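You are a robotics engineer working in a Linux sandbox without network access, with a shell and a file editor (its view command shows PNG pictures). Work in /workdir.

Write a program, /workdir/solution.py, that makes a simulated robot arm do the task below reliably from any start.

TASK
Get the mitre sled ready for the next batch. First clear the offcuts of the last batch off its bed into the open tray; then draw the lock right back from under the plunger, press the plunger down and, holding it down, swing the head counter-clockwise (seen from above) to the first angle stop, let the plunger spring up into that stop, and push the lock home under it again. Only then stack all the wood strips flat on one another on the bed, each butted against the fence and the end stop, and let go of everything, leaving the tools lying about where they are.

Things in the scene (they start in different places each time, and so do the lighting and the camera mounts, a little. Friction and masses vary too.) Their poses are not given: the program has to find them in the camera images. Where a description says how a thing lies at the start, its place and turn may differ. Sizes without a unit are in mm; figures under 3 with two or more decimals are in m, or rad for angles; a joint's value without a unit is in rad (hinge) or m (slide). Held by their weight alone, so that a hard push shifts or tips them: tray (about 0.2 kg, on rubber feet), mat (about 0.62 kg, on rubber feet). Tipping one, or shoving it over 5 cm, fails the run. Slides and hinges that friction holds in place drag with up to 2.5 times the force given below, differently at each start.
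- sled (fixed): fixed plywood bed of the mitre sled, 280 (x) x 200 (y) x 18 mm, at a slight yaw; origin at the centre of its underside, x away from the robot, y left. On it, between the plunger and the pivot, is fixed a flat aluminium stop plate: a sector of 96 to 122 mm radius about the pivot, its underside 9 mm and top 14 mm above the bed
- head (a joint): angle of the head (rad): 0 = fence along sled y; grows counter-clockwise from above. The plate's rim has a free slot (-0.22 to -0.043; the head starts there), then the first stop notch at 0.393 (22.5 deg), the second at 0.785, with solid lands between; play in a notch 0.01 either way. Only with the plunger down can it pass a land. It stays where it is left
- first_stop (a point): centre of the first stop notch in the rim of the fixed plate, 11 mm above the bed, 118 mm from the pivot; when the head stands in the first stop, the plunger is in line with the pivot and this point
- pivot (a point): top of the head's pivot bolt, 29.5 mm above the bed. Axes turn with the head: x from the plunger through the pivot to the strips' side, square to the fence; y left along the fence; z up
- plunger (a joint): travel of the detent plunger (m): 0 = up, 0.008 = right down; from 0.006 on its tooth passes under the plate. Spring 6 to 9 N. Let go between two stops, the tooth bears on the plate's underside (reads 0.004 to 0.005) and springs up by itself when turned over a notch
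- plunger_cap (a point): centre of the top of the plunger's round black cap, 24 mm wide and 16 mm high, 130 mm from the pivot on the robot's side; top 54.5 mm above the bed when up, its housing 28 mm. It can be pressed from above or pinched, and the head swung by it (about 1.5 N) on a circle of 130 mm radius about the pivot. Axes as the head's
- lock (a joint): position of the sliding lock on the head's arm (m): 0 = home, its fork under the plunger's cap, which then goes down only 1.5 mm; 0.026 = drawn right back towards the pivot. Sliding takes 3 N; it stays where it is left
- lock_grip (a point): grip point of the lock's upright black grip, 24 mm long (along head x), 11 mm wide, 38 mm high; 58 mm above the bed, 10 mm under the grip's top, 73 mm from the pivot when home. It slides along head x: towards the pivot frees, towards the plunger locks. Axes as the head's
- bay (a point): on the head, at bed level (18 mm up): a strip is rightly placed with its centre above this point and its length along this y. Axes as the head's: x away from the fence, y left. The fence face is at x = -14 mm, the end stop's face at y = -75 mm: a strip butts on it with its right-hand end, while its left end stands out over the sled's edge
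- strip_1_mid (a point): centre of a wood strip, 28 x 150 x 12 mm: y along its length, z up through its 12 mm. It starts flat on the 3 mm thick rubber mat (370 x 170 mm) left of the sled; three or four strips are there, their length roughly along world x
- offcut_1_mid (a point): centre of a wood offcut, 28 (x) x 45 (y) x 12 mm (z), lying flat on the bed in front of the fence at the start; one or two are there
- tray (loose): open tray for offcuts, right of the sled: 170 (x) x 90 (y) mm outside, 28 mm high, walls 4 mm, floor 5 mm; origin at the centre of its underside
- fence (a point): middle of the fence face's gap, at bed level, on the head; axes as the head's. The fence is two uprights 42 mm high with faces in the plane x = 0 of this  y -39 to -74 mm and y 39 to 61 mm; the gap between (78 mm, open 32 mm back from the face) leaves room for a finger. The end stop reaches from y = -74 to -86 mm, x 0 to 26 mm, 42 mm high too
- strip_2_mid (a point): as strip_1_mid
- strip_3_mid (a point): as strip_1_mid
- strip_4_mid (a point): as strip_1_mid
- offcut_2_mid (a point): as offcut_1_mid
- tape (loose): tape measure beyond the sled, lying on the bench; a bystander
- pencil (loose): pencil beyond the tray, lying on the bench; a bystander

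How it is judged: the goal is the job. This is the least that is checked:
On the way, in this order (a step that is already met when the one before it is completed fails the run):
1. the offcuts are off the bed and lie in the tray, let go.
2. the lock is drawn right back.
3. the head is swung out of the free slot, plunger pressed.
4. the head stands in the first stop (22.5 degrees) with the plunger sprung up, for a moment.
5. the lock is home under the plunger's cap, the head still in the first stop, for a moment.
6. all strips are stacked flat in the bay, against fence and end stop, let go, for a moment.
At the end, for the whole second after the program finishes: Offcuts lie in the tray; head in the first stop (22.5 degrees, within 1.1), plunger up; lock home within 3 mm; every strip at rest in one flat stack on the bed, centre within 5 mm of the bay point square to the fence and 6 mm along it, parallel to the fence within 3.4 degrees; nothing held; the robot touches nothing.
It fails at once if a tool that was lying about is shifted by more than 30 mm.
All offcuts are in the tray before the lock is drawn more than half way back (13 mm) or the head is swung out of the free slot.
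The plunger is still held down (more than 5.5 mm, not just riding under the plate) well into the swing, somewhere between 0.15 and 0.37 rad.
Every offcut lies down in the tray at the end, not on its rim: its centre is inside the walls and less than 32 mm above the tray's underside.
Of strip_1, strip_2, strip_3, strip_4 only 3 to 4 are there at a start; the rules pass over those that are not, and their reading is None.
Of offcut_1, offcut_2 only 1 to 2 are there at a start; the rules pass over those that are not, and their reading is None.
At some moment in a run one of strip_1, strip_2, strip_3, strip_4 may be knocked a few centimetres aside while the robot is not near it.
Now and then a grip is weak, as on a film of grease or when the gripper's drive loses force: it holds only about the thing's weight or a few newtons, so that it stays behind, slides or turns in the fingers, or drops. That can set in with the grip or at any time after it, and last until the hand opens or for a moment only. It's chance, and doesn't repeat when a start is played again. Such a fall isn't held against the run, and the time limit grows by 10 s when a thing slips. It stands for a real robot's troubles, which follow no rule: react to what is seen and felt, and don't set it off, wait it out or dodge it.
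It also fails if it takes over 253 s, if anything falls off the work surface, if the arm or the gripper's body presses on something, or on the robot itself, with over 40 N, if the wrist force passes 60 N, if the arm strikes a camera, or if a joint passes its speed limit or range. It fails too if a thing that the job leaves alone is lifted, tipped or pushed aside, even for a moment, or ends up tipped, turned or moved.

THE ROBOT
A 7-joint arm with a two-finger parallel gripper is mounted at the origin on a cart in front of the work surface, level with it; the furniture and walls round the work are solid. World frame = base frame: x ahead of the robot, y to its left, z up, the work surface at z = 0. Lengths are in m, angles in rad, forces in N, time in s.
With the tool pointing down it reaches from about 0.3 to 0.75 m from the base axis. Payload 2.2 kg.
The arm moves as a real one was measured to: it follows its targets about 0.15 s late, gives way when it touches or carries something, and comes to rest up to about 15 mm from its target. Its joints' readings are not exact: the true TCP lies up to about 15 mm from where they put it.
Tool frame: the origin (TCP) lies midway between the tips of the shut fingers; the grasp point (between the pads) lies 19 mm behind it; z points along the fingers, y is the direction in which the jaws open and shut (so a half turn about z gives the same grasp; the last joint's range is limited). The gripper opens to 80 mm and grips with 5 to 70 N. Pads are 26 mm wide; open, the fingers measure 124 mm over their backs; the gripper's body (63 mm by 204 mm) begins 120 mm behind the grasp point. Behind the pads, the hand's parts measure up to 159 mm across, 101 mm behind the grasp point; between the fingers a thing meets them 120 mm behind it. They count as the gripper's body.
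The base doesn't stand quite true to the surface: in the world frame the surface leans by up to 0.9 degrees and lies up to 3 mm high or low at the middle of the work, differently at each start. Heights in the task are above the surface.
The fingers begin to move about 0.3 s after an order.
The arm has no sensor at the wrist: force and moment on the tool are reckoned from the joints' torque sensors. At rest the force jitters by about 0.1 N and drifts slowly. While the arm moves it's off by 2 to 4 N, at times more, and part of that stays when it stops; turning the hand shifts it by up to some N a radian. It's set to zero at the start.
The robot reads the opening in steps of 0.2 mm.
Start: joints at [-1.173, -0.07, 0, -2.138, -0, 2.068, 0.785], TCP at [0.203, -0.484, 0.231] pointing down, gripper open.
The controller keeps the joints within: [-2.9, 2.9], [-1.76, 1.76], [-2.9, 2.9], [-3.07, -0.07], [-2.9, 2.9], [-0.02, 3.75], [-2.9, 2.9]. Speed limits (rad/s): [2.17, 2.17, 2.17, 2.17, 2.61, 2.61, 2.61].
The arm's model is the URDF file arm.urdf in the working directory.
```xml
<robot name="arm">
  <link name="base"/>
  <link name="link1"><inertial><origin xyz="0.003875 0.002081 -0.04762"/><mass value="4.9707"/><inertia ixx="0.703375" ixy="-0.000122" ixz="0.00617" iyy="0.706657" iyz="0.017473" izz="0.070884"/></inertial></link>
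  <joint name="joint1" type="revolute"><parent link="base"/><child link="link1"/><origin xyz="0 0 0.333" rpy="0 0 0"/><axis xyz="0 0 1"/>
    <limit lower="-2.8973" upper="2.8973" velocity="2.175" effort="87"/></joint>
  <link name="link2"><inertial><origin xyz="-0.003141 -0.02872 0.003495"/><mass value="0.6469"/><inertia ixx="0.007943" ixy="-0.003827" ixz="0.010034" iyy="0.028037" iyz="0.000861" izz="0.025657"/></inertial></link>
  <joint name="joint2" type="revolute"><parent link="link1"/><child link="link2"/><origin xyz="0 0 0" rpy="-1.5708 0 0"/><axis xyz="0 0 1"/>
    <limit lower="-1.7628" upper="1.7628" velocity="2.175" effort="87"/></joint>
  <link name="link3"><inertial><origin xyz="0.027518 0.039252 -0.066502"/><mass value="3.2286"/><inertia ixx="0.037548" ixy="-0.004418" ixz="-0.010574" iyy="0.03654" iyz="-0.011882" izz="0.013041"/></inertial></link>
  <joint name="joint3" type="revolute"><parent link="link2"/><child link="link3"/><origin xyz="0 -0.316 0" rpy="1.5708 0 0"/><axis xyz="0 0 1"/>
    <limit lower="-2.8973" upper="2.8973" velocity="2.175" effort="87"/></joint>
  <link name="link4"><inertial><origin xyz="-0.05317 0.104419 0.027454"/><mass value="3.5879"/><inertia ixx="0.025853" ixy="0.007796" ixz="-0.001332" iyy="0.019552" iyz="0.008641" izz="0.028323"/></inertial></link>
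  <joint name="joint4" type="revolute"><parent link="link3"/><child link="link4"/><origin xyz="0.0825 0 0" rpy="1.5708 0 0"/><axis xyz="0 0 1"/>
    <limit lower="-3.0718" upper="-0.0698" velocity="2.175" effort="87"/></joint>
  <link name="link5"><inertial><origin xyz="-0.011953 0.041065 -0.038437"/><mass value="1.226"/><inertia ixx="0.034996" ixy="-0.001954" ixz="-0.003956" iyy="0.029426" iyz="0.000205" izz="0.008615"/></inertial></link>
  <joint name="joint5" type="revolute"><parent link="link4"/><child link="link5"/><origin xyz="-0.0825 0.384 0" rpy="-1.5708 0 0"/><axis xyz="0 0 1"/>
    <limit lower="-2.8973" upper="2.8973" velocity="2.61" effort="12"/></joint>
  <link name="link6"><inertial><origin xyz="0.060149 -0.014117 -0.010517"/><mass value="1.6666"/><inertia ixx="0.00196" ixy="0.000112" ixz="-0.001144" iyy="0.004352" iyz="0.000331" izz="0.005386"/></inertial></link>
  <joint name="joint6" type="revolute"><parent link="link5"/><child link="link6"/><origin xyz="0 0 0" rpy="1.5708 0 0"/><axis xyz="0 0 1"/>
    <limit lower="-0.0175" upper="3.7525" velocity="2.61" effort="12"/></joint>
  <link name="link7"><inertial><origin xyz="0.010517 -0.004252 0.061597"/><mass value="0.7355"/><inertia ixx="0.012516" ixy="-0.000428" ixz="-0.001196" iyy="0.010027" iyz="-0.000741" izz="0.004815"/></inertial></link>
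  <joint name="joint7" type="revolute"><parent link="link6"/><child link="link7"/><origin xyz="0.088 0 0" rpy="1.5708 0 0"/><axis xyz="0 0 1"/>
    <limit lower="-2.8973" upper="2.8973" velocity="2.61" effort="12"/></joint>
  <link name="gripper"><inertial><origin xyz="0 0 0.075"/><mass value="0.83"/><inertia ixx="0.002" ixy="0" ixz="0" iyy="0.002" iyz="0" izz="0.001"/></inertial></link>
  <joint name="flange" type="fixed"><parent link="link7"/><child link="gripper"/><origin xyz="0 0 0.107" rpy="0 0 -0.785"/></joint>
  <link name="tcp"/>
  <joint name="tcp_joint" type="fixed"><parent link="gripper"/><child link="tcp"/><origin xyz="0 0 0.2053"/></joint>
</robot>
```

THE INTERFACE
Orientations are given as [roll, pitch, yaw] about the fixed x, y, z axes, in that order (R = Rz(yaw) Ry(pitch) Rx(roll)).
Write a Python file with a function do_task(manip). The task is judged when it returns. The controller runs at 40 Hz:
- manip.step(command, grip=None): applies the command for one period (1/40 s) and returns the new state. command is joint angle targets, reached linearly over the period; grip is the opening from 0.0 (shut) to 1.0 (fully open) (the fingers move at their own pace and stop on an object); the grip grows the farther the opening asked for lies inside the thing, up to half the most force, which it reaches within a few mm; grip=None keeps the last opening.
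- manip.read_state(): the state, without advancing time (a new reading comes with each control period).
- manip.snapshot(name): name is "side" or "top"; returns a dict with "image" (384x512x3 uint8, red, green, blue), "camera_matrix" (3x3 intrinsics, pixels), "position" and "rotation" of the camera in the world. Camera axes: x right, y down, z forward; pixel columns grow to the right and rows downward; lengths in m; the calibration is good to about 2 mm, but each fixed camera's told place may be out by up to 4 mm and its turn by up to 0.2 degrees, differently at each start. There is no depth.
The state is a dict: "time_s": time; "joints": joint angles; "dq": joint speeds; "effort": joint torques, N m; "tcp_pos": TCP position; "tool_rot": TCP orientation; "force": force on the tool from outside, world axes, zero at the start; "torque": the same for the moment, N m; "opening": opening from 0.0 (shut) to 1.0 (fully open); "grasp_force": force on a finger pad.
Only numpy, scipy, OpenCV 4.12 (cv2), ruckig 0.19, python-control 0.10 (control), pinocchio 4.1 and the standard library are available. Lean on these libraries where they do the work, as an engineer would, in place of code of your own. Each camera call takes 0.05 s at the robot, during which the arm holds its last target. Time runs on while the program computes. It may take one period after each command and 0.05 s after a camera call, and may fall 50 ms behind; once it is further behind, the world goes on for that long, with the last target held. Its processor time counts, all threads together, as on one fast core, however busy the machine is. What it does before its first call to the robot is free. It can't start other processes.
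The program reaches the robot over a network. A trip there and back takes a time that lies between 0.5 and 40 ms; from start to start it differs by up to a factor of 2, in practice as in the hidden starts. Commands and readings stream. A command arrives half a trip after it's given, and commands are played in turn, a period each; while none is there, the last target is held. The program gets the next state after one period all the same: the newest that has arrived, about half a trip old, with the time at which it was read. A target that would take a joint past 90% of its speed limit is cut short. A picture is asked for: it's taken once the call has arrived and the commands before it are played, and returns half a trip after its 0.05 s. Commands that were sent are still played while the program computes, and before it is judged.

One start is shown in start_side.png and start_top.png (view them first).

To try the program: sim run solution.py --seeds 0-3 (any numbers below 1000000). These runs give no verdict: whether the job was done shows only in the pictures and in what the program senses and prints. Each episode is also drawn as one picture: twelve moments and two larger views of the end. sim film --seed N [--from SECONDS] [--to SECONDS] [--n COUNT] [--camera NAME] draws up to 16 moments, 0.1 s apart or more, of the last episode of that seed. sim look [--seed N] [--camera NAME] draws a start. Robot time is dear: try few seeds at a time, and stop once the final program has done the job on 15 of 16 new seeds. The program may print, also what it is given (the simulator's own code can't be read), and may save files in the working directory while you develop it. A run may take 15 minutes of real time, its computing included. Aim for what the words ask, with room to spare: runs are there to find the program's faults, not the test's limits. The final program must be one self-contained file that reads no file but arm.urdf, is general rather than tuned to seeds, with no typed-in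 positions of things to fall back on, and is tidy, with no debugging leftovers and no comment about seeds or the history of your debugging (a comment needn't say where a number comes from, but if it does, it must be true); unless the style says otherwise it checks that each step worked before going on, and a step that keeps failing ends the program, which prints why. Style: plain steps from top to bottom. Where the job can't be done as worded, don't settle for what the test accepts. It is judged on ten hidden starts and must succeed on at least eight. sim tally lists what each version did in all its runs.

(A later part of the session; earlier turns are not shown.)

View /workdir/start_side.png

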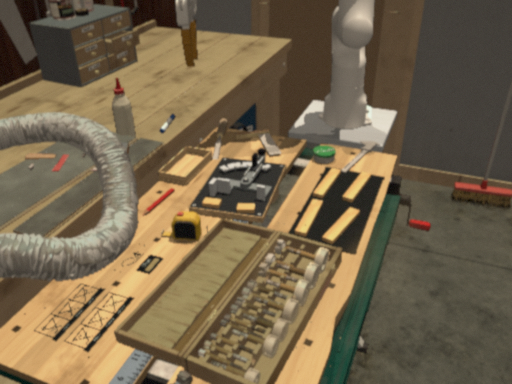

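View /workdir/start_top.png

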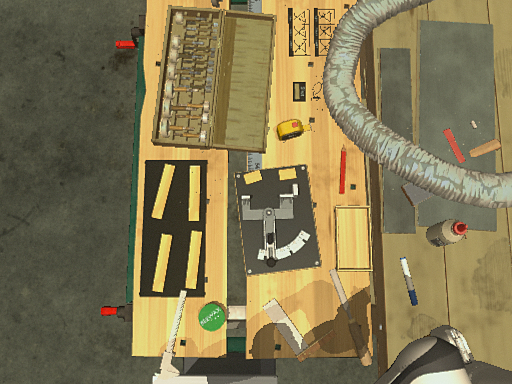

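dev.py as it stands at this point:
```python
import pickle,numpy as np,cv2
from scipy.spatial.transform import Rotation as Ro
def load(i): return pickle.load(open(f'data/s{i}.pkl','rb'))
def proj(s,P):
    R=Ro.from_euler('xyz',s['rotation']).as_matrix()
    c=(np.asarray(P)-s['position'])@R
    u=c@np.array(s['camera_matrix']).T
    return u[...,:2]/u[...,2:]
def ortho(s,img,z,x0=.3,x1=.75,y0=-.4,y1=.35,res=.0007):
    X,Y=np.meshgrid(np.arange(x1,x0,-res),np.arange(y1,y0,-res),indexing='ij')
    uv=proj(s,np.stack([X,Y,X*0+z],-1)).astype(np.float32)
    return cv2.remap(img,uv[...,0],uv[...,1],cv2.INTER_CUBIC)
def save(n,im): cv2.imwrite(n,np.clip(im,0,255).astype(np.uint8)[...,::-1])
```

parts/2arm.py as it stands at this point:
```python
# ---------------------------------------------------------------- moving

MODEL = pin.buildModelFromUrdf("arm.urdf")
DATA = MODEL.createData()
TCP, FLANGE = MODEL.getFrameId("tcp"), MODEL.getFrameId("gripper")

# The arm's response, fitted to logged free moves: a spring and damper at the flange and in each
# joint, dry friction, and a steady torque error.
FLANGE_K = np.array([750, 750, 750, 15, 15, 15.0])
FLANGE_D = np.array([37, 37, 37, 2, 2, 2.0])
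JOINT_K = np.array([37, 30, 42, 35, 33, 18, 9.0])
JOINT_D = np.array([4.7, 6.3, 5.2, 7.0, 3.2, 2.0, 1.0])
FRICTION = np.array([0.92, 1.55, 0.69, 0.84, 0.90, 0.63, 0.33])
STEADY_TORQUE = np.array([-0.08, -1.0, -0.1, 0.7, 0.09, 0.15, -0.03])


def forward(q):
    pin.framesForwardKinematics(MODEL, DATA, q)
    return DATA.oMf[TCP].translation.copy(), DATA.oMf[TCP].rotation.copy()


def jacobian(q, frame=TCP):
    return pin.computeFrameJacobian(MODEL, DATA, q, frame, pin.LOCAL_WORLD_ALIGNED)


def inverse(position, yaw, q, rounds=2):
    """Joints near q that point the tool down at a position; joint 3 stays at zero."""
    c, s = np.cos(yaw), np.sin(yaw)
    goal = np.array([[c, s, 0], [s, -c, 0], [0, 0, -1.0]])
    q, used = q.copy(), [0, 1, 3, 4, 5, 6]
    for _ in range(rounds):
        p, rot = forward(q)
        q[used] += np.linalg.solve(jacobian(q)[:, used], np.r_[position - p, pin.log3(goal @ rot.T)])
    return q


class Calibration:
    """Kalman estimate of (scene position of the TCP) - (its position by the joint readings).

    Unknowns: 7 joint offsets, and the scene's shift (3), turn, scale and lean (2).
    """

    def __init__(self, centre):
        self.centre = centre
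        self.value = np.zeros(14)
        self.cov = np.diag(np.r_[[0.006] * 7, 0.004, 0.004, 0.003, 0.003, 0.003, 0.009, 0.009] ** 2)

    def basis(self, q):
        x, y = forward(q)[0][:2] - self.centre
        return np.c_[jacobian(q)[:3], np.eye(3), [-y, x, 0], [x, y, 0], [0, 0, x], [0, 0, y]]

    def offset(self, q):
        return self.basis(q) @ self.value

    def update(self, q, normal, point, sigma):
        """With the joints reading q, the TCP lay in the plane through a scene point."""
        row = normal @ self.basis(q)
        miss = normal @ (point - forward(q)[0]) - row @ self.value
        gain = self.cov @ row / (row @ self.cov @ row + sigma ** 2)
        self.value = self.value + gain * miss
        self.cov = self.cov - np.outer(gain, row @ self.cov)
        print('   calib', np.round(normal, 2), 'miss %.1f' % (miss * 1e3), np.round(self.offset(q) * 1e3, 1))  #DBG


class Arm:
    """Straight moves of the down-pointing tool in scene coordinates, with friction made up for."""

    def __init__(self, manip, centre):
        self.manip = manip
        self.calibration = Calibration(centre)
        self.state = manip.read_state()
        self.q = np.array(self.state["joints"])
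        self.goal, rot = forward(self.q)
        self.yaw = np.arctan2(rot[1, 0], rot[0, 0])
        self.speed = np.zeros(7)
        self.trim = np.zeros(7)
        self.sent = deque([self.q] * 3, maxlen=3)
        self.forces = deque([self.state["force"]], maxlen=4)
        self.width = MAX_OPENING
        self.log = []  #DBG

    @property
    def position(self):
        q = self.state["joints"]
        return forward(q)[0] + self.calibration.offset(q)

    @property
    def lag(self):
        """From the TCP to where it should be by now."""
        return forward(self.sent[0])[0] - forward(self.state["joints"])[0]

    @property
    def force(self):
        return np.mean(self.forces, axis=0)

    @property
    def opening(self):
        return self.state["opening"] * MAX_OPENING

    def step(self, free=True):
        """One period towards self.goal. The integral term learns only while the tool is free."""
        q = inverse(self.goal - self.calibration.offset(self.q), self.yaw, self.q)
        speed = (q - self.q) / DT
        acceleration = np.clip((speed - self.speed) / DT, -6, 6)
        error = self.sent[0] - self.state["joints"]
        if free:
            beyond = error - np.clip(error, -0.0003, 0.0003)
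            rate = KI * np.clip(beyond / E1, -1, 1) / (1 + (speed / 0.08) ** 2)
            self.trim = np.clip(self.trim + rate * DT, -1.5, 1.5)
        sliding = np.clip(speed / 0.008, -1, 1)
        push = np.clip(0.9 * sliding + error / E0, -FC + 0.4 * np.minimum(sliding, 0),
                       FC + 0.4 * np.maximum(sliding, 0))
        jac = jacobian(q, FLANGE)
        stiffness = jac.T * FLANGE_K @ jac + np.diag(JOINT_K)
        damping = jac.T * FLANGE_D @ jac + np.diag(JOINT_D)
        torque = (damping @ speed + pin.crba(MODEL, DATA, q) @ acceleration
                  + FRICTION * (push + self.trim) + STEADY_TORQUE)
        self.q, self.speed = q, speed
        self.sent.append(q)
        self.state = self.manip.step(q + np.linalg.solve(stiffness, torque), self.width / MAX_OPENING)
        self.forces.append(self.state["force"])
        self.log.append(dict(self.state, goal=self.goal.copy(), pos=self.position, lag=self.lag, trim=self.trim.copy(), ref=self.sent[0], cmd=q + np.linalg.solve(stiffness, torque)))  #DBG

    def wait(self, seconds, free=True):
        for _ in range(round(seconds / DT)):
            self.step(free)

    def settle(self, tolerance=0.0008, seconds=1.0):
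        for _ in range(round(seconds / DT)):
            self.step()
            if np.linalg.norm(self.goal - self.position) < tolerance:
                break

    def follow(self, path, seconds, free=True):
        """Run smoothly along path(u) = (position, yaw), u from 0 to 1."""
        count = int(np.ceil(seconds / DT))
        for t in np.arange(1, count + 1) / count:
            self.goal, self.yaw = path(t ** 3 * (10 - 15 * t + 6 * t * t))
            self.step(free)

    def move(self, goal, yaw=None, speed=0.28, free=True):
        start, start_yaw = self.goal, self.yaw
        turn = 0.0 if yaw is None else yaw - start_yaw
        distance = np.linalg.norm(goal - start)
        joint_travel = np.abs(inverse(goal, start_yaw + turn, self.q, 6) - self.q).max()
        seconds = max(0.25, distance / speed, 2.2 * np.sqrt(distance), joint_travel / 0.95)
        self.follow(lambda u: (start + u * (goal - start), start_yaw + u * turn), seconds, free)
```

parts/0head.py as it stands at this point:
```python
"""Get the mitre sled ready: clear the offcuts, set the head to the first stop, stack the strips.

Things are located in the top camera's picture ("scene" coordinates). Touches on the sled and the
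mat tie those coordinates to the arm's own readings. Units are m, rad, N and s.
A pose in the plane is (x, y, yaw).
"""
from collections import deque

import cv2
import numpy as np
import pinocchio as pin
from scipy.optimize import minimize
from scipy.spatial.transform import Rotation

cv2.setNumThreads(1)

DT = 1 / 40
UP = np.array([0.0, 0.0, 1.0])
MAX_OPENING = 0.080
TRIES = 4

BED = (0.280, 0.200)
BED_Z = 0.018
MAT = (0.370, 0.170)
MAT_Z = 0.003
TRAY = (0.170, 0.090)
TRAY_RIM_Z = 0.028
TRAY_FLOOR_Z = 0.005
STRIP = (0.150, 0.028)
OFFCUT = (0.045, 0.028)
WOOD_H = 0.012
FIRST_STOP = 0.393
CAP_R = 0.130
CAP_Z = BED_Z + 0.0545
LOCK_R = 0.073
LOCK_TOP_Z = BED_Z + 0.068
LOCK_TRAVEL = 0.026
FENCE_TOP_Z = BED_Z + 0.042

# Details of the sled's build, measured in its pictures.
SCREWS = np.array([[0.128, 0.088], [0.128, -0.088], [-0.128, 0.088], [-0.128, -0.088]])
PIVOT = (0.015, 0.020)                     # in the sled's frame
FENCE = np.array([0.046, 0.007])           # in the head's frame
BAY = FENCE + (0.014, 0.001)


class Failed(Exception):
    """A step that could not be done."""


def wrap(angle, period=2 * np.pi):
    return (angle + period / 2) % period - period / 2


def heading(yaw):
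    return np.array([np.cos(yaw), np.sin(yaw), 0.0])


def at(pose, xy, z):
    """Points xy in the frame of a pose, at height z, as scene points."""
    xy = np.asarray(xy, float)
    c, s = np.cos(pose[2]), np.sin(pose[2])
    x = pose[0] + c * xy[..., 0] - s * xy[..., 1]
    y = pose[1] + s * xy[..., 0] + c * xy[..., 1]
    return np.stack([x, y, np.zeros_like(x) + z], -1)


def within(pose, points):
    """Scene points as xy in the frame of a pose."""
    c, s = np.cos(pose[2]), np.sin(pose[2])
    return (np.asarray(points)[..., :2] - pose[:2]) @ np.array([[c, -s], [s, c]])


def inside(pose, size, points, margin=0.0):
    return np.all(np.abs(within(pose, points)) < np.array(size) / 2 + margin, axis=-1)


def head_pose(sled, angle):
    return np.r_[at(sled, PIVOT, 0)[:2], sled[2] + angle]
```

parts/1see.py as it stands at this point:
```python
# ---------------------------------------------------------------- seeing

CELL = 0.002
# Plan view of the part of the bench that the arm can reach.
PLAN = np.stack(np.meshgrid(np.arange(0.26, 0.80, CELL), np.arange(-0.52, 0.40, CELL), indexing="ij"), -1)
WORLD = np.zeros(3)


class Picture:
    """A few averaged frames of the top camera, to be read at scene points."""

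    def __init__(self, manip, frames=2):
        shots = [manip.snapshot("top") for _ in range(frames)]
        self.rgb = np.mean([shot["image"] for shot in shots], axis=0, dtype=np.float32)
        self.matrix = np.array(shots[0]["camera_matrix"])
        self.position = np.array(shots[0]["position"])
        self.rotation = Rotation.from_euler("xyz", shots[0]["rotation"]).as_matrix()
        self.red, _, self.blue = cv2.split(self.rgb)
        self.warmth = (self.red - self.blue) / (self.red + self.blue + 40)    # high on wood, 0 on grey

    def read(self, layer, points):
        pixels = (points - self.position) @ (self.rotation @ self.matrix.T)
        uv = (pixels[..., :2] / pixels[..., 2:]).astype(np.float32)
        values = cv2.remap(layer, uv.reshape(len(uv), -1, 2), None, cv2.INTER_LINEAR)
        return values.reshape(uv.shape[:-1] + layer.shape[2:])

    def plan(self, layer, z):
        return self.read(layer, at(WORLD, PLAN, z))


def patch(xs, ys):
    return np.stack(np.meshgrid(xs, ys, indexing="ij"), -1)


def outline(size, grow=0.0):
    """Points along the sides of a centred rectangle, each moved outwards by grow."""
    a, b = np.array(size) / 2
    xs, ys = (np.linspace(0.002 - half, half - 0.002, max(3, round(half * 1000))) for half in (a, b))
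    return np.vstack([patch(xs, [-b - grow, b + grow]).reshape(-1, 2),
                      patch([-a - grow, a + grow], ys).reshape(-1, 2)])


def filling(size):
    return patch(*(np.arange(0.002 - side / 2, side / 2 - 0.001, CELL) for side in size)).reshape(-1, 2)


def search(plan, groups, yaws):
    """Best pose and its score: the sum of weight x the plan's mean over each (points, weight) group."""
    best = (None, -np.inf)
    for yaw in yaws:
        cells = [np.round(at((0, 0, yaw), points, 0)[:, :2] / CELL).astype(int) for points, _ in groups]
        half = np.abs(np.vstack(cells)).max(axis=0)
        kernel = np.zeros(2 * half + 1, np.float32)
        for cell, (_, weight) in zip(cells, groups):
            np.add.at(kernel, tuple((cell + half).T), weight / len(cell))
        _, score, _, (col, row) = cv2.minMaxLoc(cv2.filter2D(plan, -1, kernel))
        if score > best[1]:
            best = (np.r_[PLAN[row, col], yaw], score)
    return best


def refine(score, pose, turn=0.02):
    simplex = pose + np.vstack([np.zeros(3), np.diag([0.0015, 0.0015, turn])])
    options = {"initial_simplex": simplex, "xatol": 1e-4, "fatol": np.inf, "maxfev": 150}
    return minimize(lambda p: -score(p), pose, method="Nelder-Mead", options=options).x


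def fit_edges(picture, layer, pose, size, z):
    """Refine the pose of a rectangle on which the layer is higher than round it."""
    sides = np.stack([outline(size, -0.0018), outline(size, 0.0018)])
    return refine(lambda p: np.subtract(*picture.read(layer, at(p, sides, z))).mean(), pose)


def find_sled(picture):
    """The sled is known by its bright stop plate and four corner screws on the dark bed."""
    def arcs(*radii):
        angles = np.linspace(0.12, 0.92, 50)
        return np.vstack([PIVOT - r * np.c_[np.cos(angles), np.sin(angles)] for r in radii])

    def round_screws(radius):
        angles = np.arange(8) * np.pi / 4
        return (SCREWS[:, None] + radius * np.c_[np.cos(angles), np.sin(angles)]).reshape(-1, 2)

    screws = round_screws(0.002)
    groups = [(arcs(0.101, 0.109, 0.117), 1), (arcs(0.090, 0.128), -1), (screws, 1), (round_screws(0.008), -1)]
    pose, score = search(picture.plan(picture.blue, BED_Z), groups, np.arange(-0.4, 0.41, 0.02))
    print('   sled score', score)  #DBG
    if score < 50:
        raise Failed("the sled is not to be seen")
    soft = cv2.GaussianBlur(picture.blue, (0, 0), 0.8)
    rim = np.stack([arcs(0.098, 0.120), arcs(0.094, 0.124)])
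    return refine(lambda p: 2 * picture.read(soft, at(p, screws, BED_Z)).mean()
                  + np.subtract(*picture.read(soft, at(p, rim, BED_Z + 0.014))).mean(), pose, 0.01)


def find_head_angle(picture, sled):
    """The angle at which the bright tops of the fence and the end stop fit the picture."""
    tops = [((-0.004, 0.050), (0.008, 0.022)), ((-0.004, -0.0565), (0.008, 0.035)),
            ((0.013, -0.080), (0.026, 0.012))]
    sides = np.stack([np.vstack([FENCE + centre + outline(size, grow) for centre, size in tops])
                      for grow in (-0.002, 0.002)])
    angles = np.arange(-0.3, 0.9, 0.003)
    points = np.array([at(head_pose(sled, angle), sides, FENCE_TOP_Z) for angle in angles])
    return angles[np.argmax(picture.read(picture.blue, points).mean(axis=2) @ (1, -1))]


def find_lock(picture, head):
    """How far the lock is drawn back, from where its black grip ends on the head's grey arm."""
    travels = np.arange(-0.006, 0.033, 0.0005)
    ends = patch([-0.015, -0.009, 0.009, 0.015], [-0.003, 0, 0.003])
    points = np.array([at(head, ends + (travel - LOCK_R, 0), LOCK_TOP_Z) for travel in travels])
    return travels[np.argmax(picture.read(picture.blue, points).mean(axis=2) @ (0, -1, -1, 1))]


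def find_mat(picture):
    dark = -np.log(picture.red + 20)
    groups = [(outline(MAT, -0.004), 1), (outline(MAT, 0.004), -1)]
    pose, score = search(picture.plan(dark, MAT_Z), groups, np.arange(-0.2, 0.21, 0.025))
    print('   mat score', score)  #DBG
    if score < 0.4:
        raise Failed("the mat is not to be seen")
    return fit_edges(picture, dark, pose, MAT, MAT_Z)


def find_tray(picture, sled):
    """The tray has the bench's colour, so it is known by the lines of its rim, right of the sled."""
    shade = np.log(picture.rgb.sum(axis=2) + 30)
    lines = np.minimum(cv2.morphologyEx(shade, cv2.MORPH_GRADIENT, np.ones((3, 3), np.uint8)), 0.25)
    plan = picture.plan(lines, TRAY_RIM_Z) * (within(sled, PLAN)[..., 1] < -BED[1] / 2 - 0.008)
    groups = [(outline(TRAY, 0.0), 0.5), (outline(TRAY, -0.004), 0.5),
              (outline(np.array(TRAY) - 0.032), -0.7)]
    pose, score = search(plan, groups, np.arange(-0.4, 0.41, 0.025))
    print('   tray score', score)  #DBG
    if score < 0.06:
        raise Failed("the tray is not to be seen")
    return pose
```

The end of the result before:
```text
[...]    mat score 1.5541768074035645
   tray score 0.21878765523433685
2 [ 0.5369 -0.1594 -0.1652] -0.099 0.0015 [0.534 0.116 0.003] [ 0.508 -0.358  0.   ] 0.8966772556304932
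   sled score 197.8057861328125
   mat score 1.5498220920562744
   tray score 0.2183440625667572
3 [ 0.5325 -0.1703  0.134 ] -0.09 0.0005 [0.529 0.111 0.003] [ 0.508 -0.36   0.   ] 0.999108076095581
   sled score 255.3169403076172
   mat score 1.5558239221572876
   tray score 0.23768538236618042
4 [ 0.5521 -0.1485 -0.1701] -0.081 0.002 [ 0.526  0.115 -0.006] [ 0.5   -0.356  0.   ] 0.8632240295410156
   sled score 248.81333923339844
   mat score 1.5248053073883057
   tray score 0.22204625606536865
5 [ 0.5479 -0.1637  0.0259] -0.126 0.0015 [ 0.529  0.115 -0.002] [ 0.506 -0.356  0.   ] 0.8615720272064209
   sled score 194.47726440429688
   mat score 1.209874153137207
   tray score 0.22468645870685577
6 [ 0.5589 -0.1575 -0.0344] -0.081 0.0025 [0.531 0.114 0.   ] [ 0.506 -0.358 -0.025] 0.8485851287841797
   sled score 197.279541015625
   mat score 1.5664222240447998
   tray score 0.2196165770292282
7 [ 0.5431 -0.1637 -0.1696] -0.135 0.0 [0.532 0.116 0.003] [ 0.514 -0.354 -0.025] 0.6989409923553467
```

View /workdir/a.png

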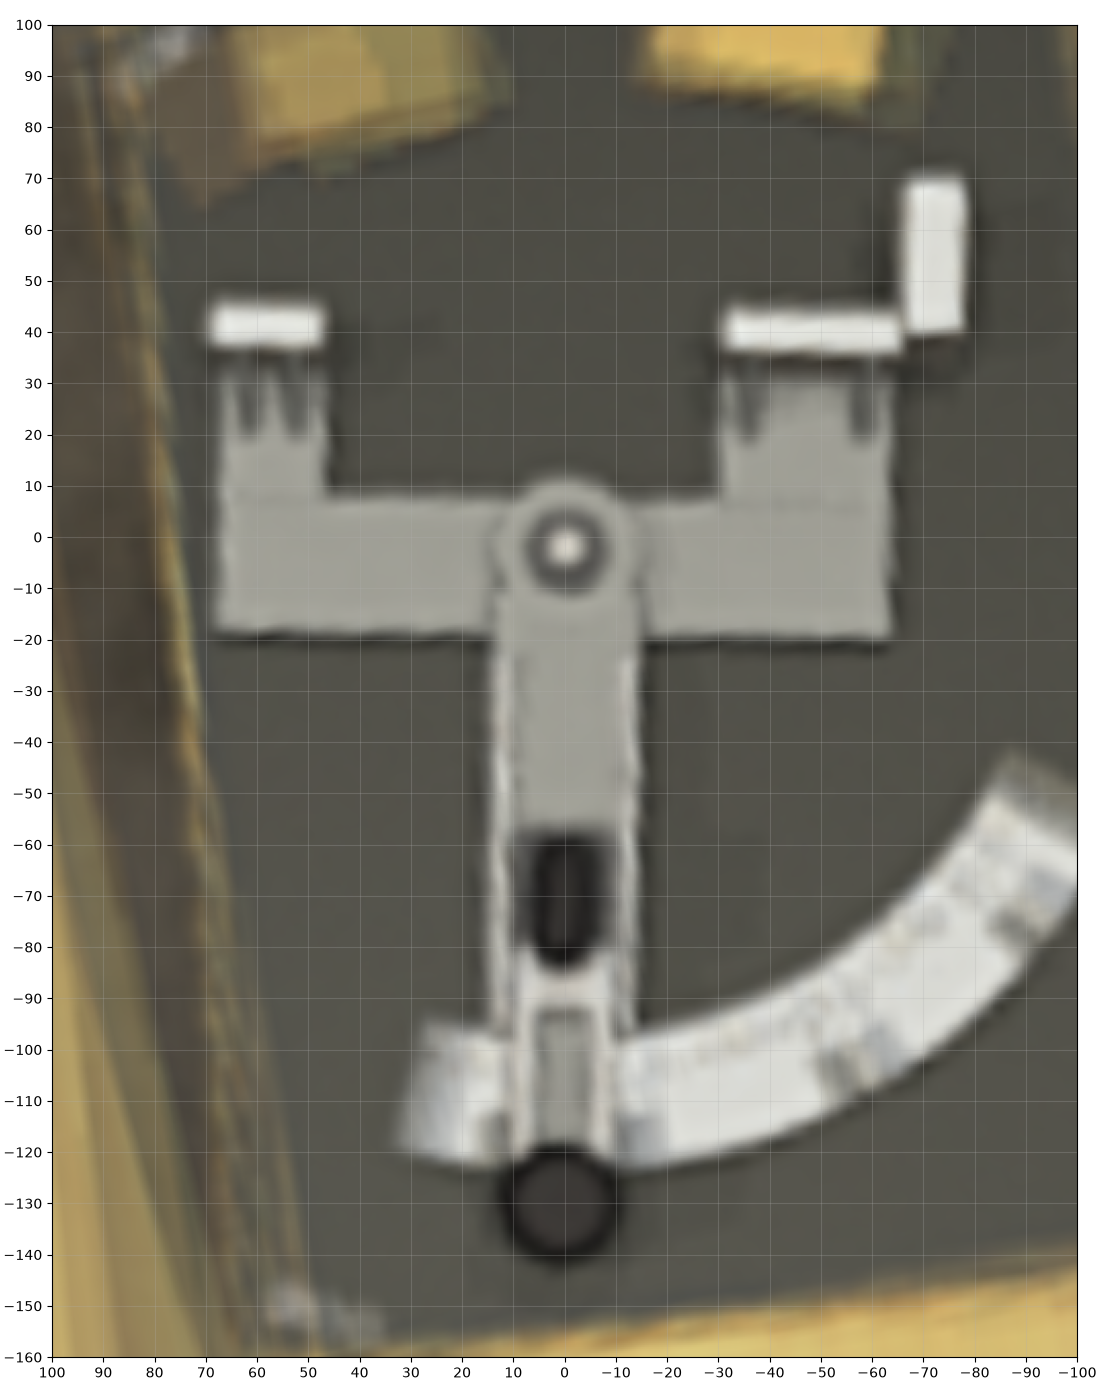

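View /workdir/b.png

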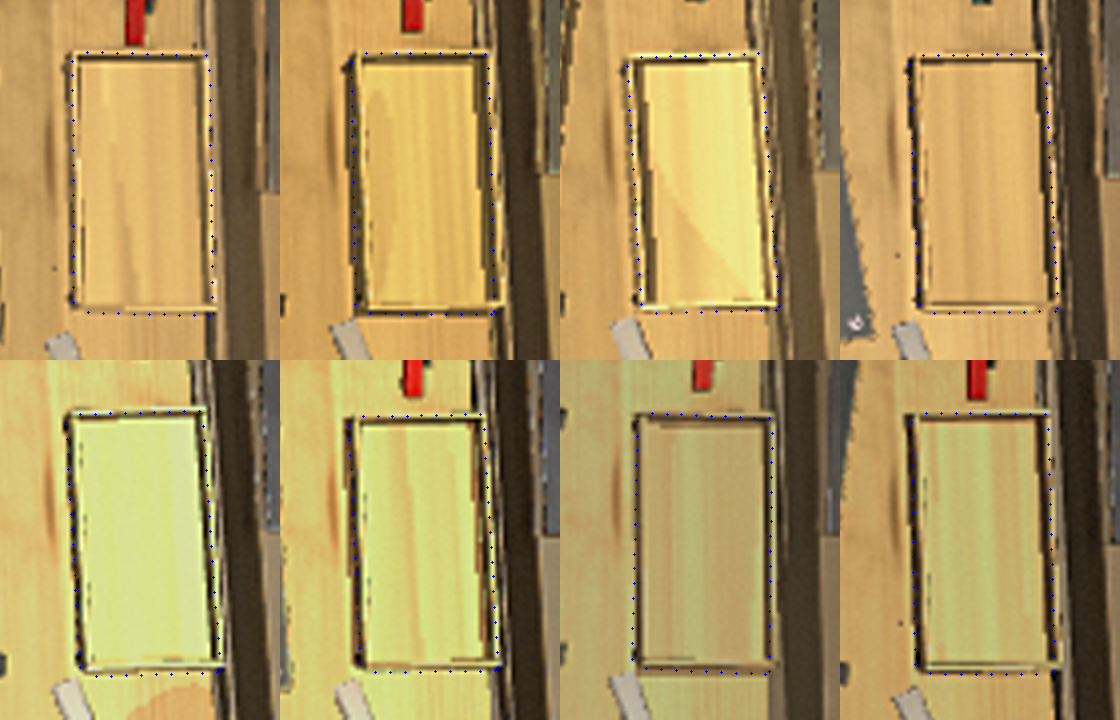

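```bash
cd /workdir; sed -i 's/KI \* np.clip(beyond \/ E1/1.2 * np.clip(beyond \/ 0.003/; s/error \/ E0/error \/ 0.003/; s/-FC + 0.4/-0.7 + 0.4/; s/ FC + 0.4/ 0.7 + 0.4/' parts/2arm.py
sed -i 's/\[0.046, 0.007\]/[0.045, 0.008]/' parts/0head.py
sed -i 's/\[-0.015, -0.009, 0.009, 0.015\]/[-0.015, -0.009, 0.012, 0.018]/; s/@ (0, -1, -1, 1)/@ (1, -2, -2, 1)/' parts/1see.py
cat > exb.py <<'E'
    def touch(self,d,reach,speed=.015):
        trim=self.trim.copy();self.marks.append([len(self.log),d])
        for i in range(int(reach/speed/DT)):
            self.goal=self.goal+d*speed*DT*min(1,(i+1)/6);self.step(self.lag@d<.0015)
            if self.lag@d>.006:break
        q=self.state['joints'].copy();p=self.position;self.marks[-1].append(len(self.log))
        self.move(p-d*.004,free=False)
        return p
def do_task(m):
    import pickle
    pic=Picture(m);sl=find_sled(pic);mat=find_mat(pic);a=Arm(m,sl[:2]);a.marks=[];a.width=0
    X,Y=heading(sl[2]),heading(sl[2]+np.pi/2)
    def rep(n,p):print(n,np.round(within(sl,p)*1e3,1),round(p[2]*1e3,1),round(a.state['time_s'],1))
    a.move(at(sl,(-.03,-.05),.13),sl[2])
    a.move(at(sl,(.075,.02),.12));a.move(at(sl,(.075,.02),.045));a.settle();p=a.touch(-UP,.06);rep('bed',p);z=p[2]
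    for s,d,yaw in[((.06,.135),-Y,0),((-.08,.135),-Y,0),((-.175,-.02),X,0),((-.175,-.02),X,-1.57),((.09,-.13),Y,0)]:
        a.move(np.r_[a.goal[:2],.11]);a.move(at(sl,s,.11),sl[2]+yaw);a.move(at(sl,s,z-.008));a.settle();rep('edge',a.touch(d,.06))
        a.move(a.goal+UP*.018);a.move(a.goal+d*.018);rep(' top',a.touch(-UP,.03))
    a.move(np.r_[a.goal[:2],.12])
    pickle.dump((a.log,a.marks),open('data/ex2_%d.pkl'%(sl[0]*1e4),'wb'))
E
cat parts/[012]*.py exb.py > ex2.py
python3 -c "
from dev import *
d=load(0)
def ray(s,u):return s['position'],Ro.from_euler('xyz',s['rotation']).as_matrix()@np.linalg.inv(s['camera_matrix'])@np.r_[u,1]
for ut in[(342,85),(360,130),(400,160),(450,182),(500,190)]:
  b=[]
  for us in[(122,205),(115,170),(100,145),(85,135),(70,130),(50,128),(30,128),(15,130),(0,133)]:
    (p,a),(q,c)=ray(d['top'][0],ut),ray(d['side'][0],us);x,r=np.linalg.lstsq(np.c_[a,-c],q-p,rcond=None)[:2];b.append((r[0]**.5,(p+a*x[0]).round(2).tolist()))
  print(ut,min(b))
"
sim run ex2.py --seeds 1-2
python3 -c "
from dev import *
import glob,matplotlib.pyplot as plt
f,A=plt.subplots(6,4,figsize=(18,16));A=A.ravel();k=0
for fn in glob.glob('data/ex2*'):
  log,mk=pickle.load(open(fn,'rb'))
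  for a,d,b in mk:
    L=log[a:b+10];A[k].plot([l['lag']@d*1e3 for l in L]);A[k].plot([-(l['force']-L[0]['force'])@d for l in L]);A[k].plot([np.linalg.norm(l['lag']-l['lag']@d*d)*1e3 for l in L]);A[k].plot([max(-3,(l['pos']-log[b-1]['pos'])@d*1e3) for l in L]);A[k].grid();k+=1
plt.tight_layout();plt.savefig('b.png')"
```

View /workdir/b.png

```text
(342, 85) (np.float64(0.0062337353536863075), [0.88, -0.32, 0.13])
(360, 130) (np.float64(0.015232832230120973), [0.79, -0.38, 0.05])
(400, 160) (np.float64(0.00974785920853554), [0.7, -0.47, 0.09])
(450, 182) (np.float64(0.004340879417551575), [0.64, -0.58, 0.11])
(500, 190) (np.float64(0.003191708637158457), [0.61, -0.7, 0.13])
seed 1: ran (48.23 s, 0.44 s of it while the program computed)
  peaks (forces smoothed over 0.04 s; joint_speed as a share of its limit): {'wrist_N': 12.15, 'joint_speed': 0.69}
  printed:
       sled score 186.83782958984375
       mat score 1.5149577856063843
    bed [75.4 20. ] 21.8 6.4
    edge [60.3 94.8] 14.1 12.3
     top [59.4 81.6] 22.0 14.4
    edge [-80.2  97. ] 13.7 20.7
     top [-80.4  82.8] 22.4 22.7
    edge [-144.5  -20. ] 13.1 28.3
     top [-130.1  -20.4] 22.8 30.2
    edge [-137.6  -20.4] 14.2 36.8
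     top [-123.2  -20.4] 23.1 38.8
    edge [  89.9 -117.7] 14.6 44.1
     top [  89.3 -103.7] 22.1 46.2
seed 2: ran (46.28 s, 0.33 s of it while the program computed)
  peaks (forces smoothed over 0.04 s; joint_speed as a share of its limit): {'wrist_N': 12.61, 'joint_speed': 0.69}
  printed:
       sled score 240.89404296875
       mat score 1.5533767938613892
    bed [73.6 20.4] 21.1 6.1
    edge [ 60.1 104.5] 12.8 12.0
     top [61.7 94.7] 31.2 13.4
    edge [-80.2 101. ] 12.9 19.0
     top [-79.   86.8] 20.3 21.0
    edge [-148.9  -19.8] 11.4 26.3
     top [-135.1  -20.4] 18.5 28.4
    edge [-140.9  -20.4] 12.3 34.8
     top [-128.1  -20.9] 18.9 36.9
    edge [  90.1 -112.7] 13.8 42.0
     top [ 90.6 -98.3] 19.9 44.2
seed 1 drawn, picture: /workdir/pics/film_11_1.png
seed 2 drawn, picture: /workdir/pics/film_11_2.png
2 run
```

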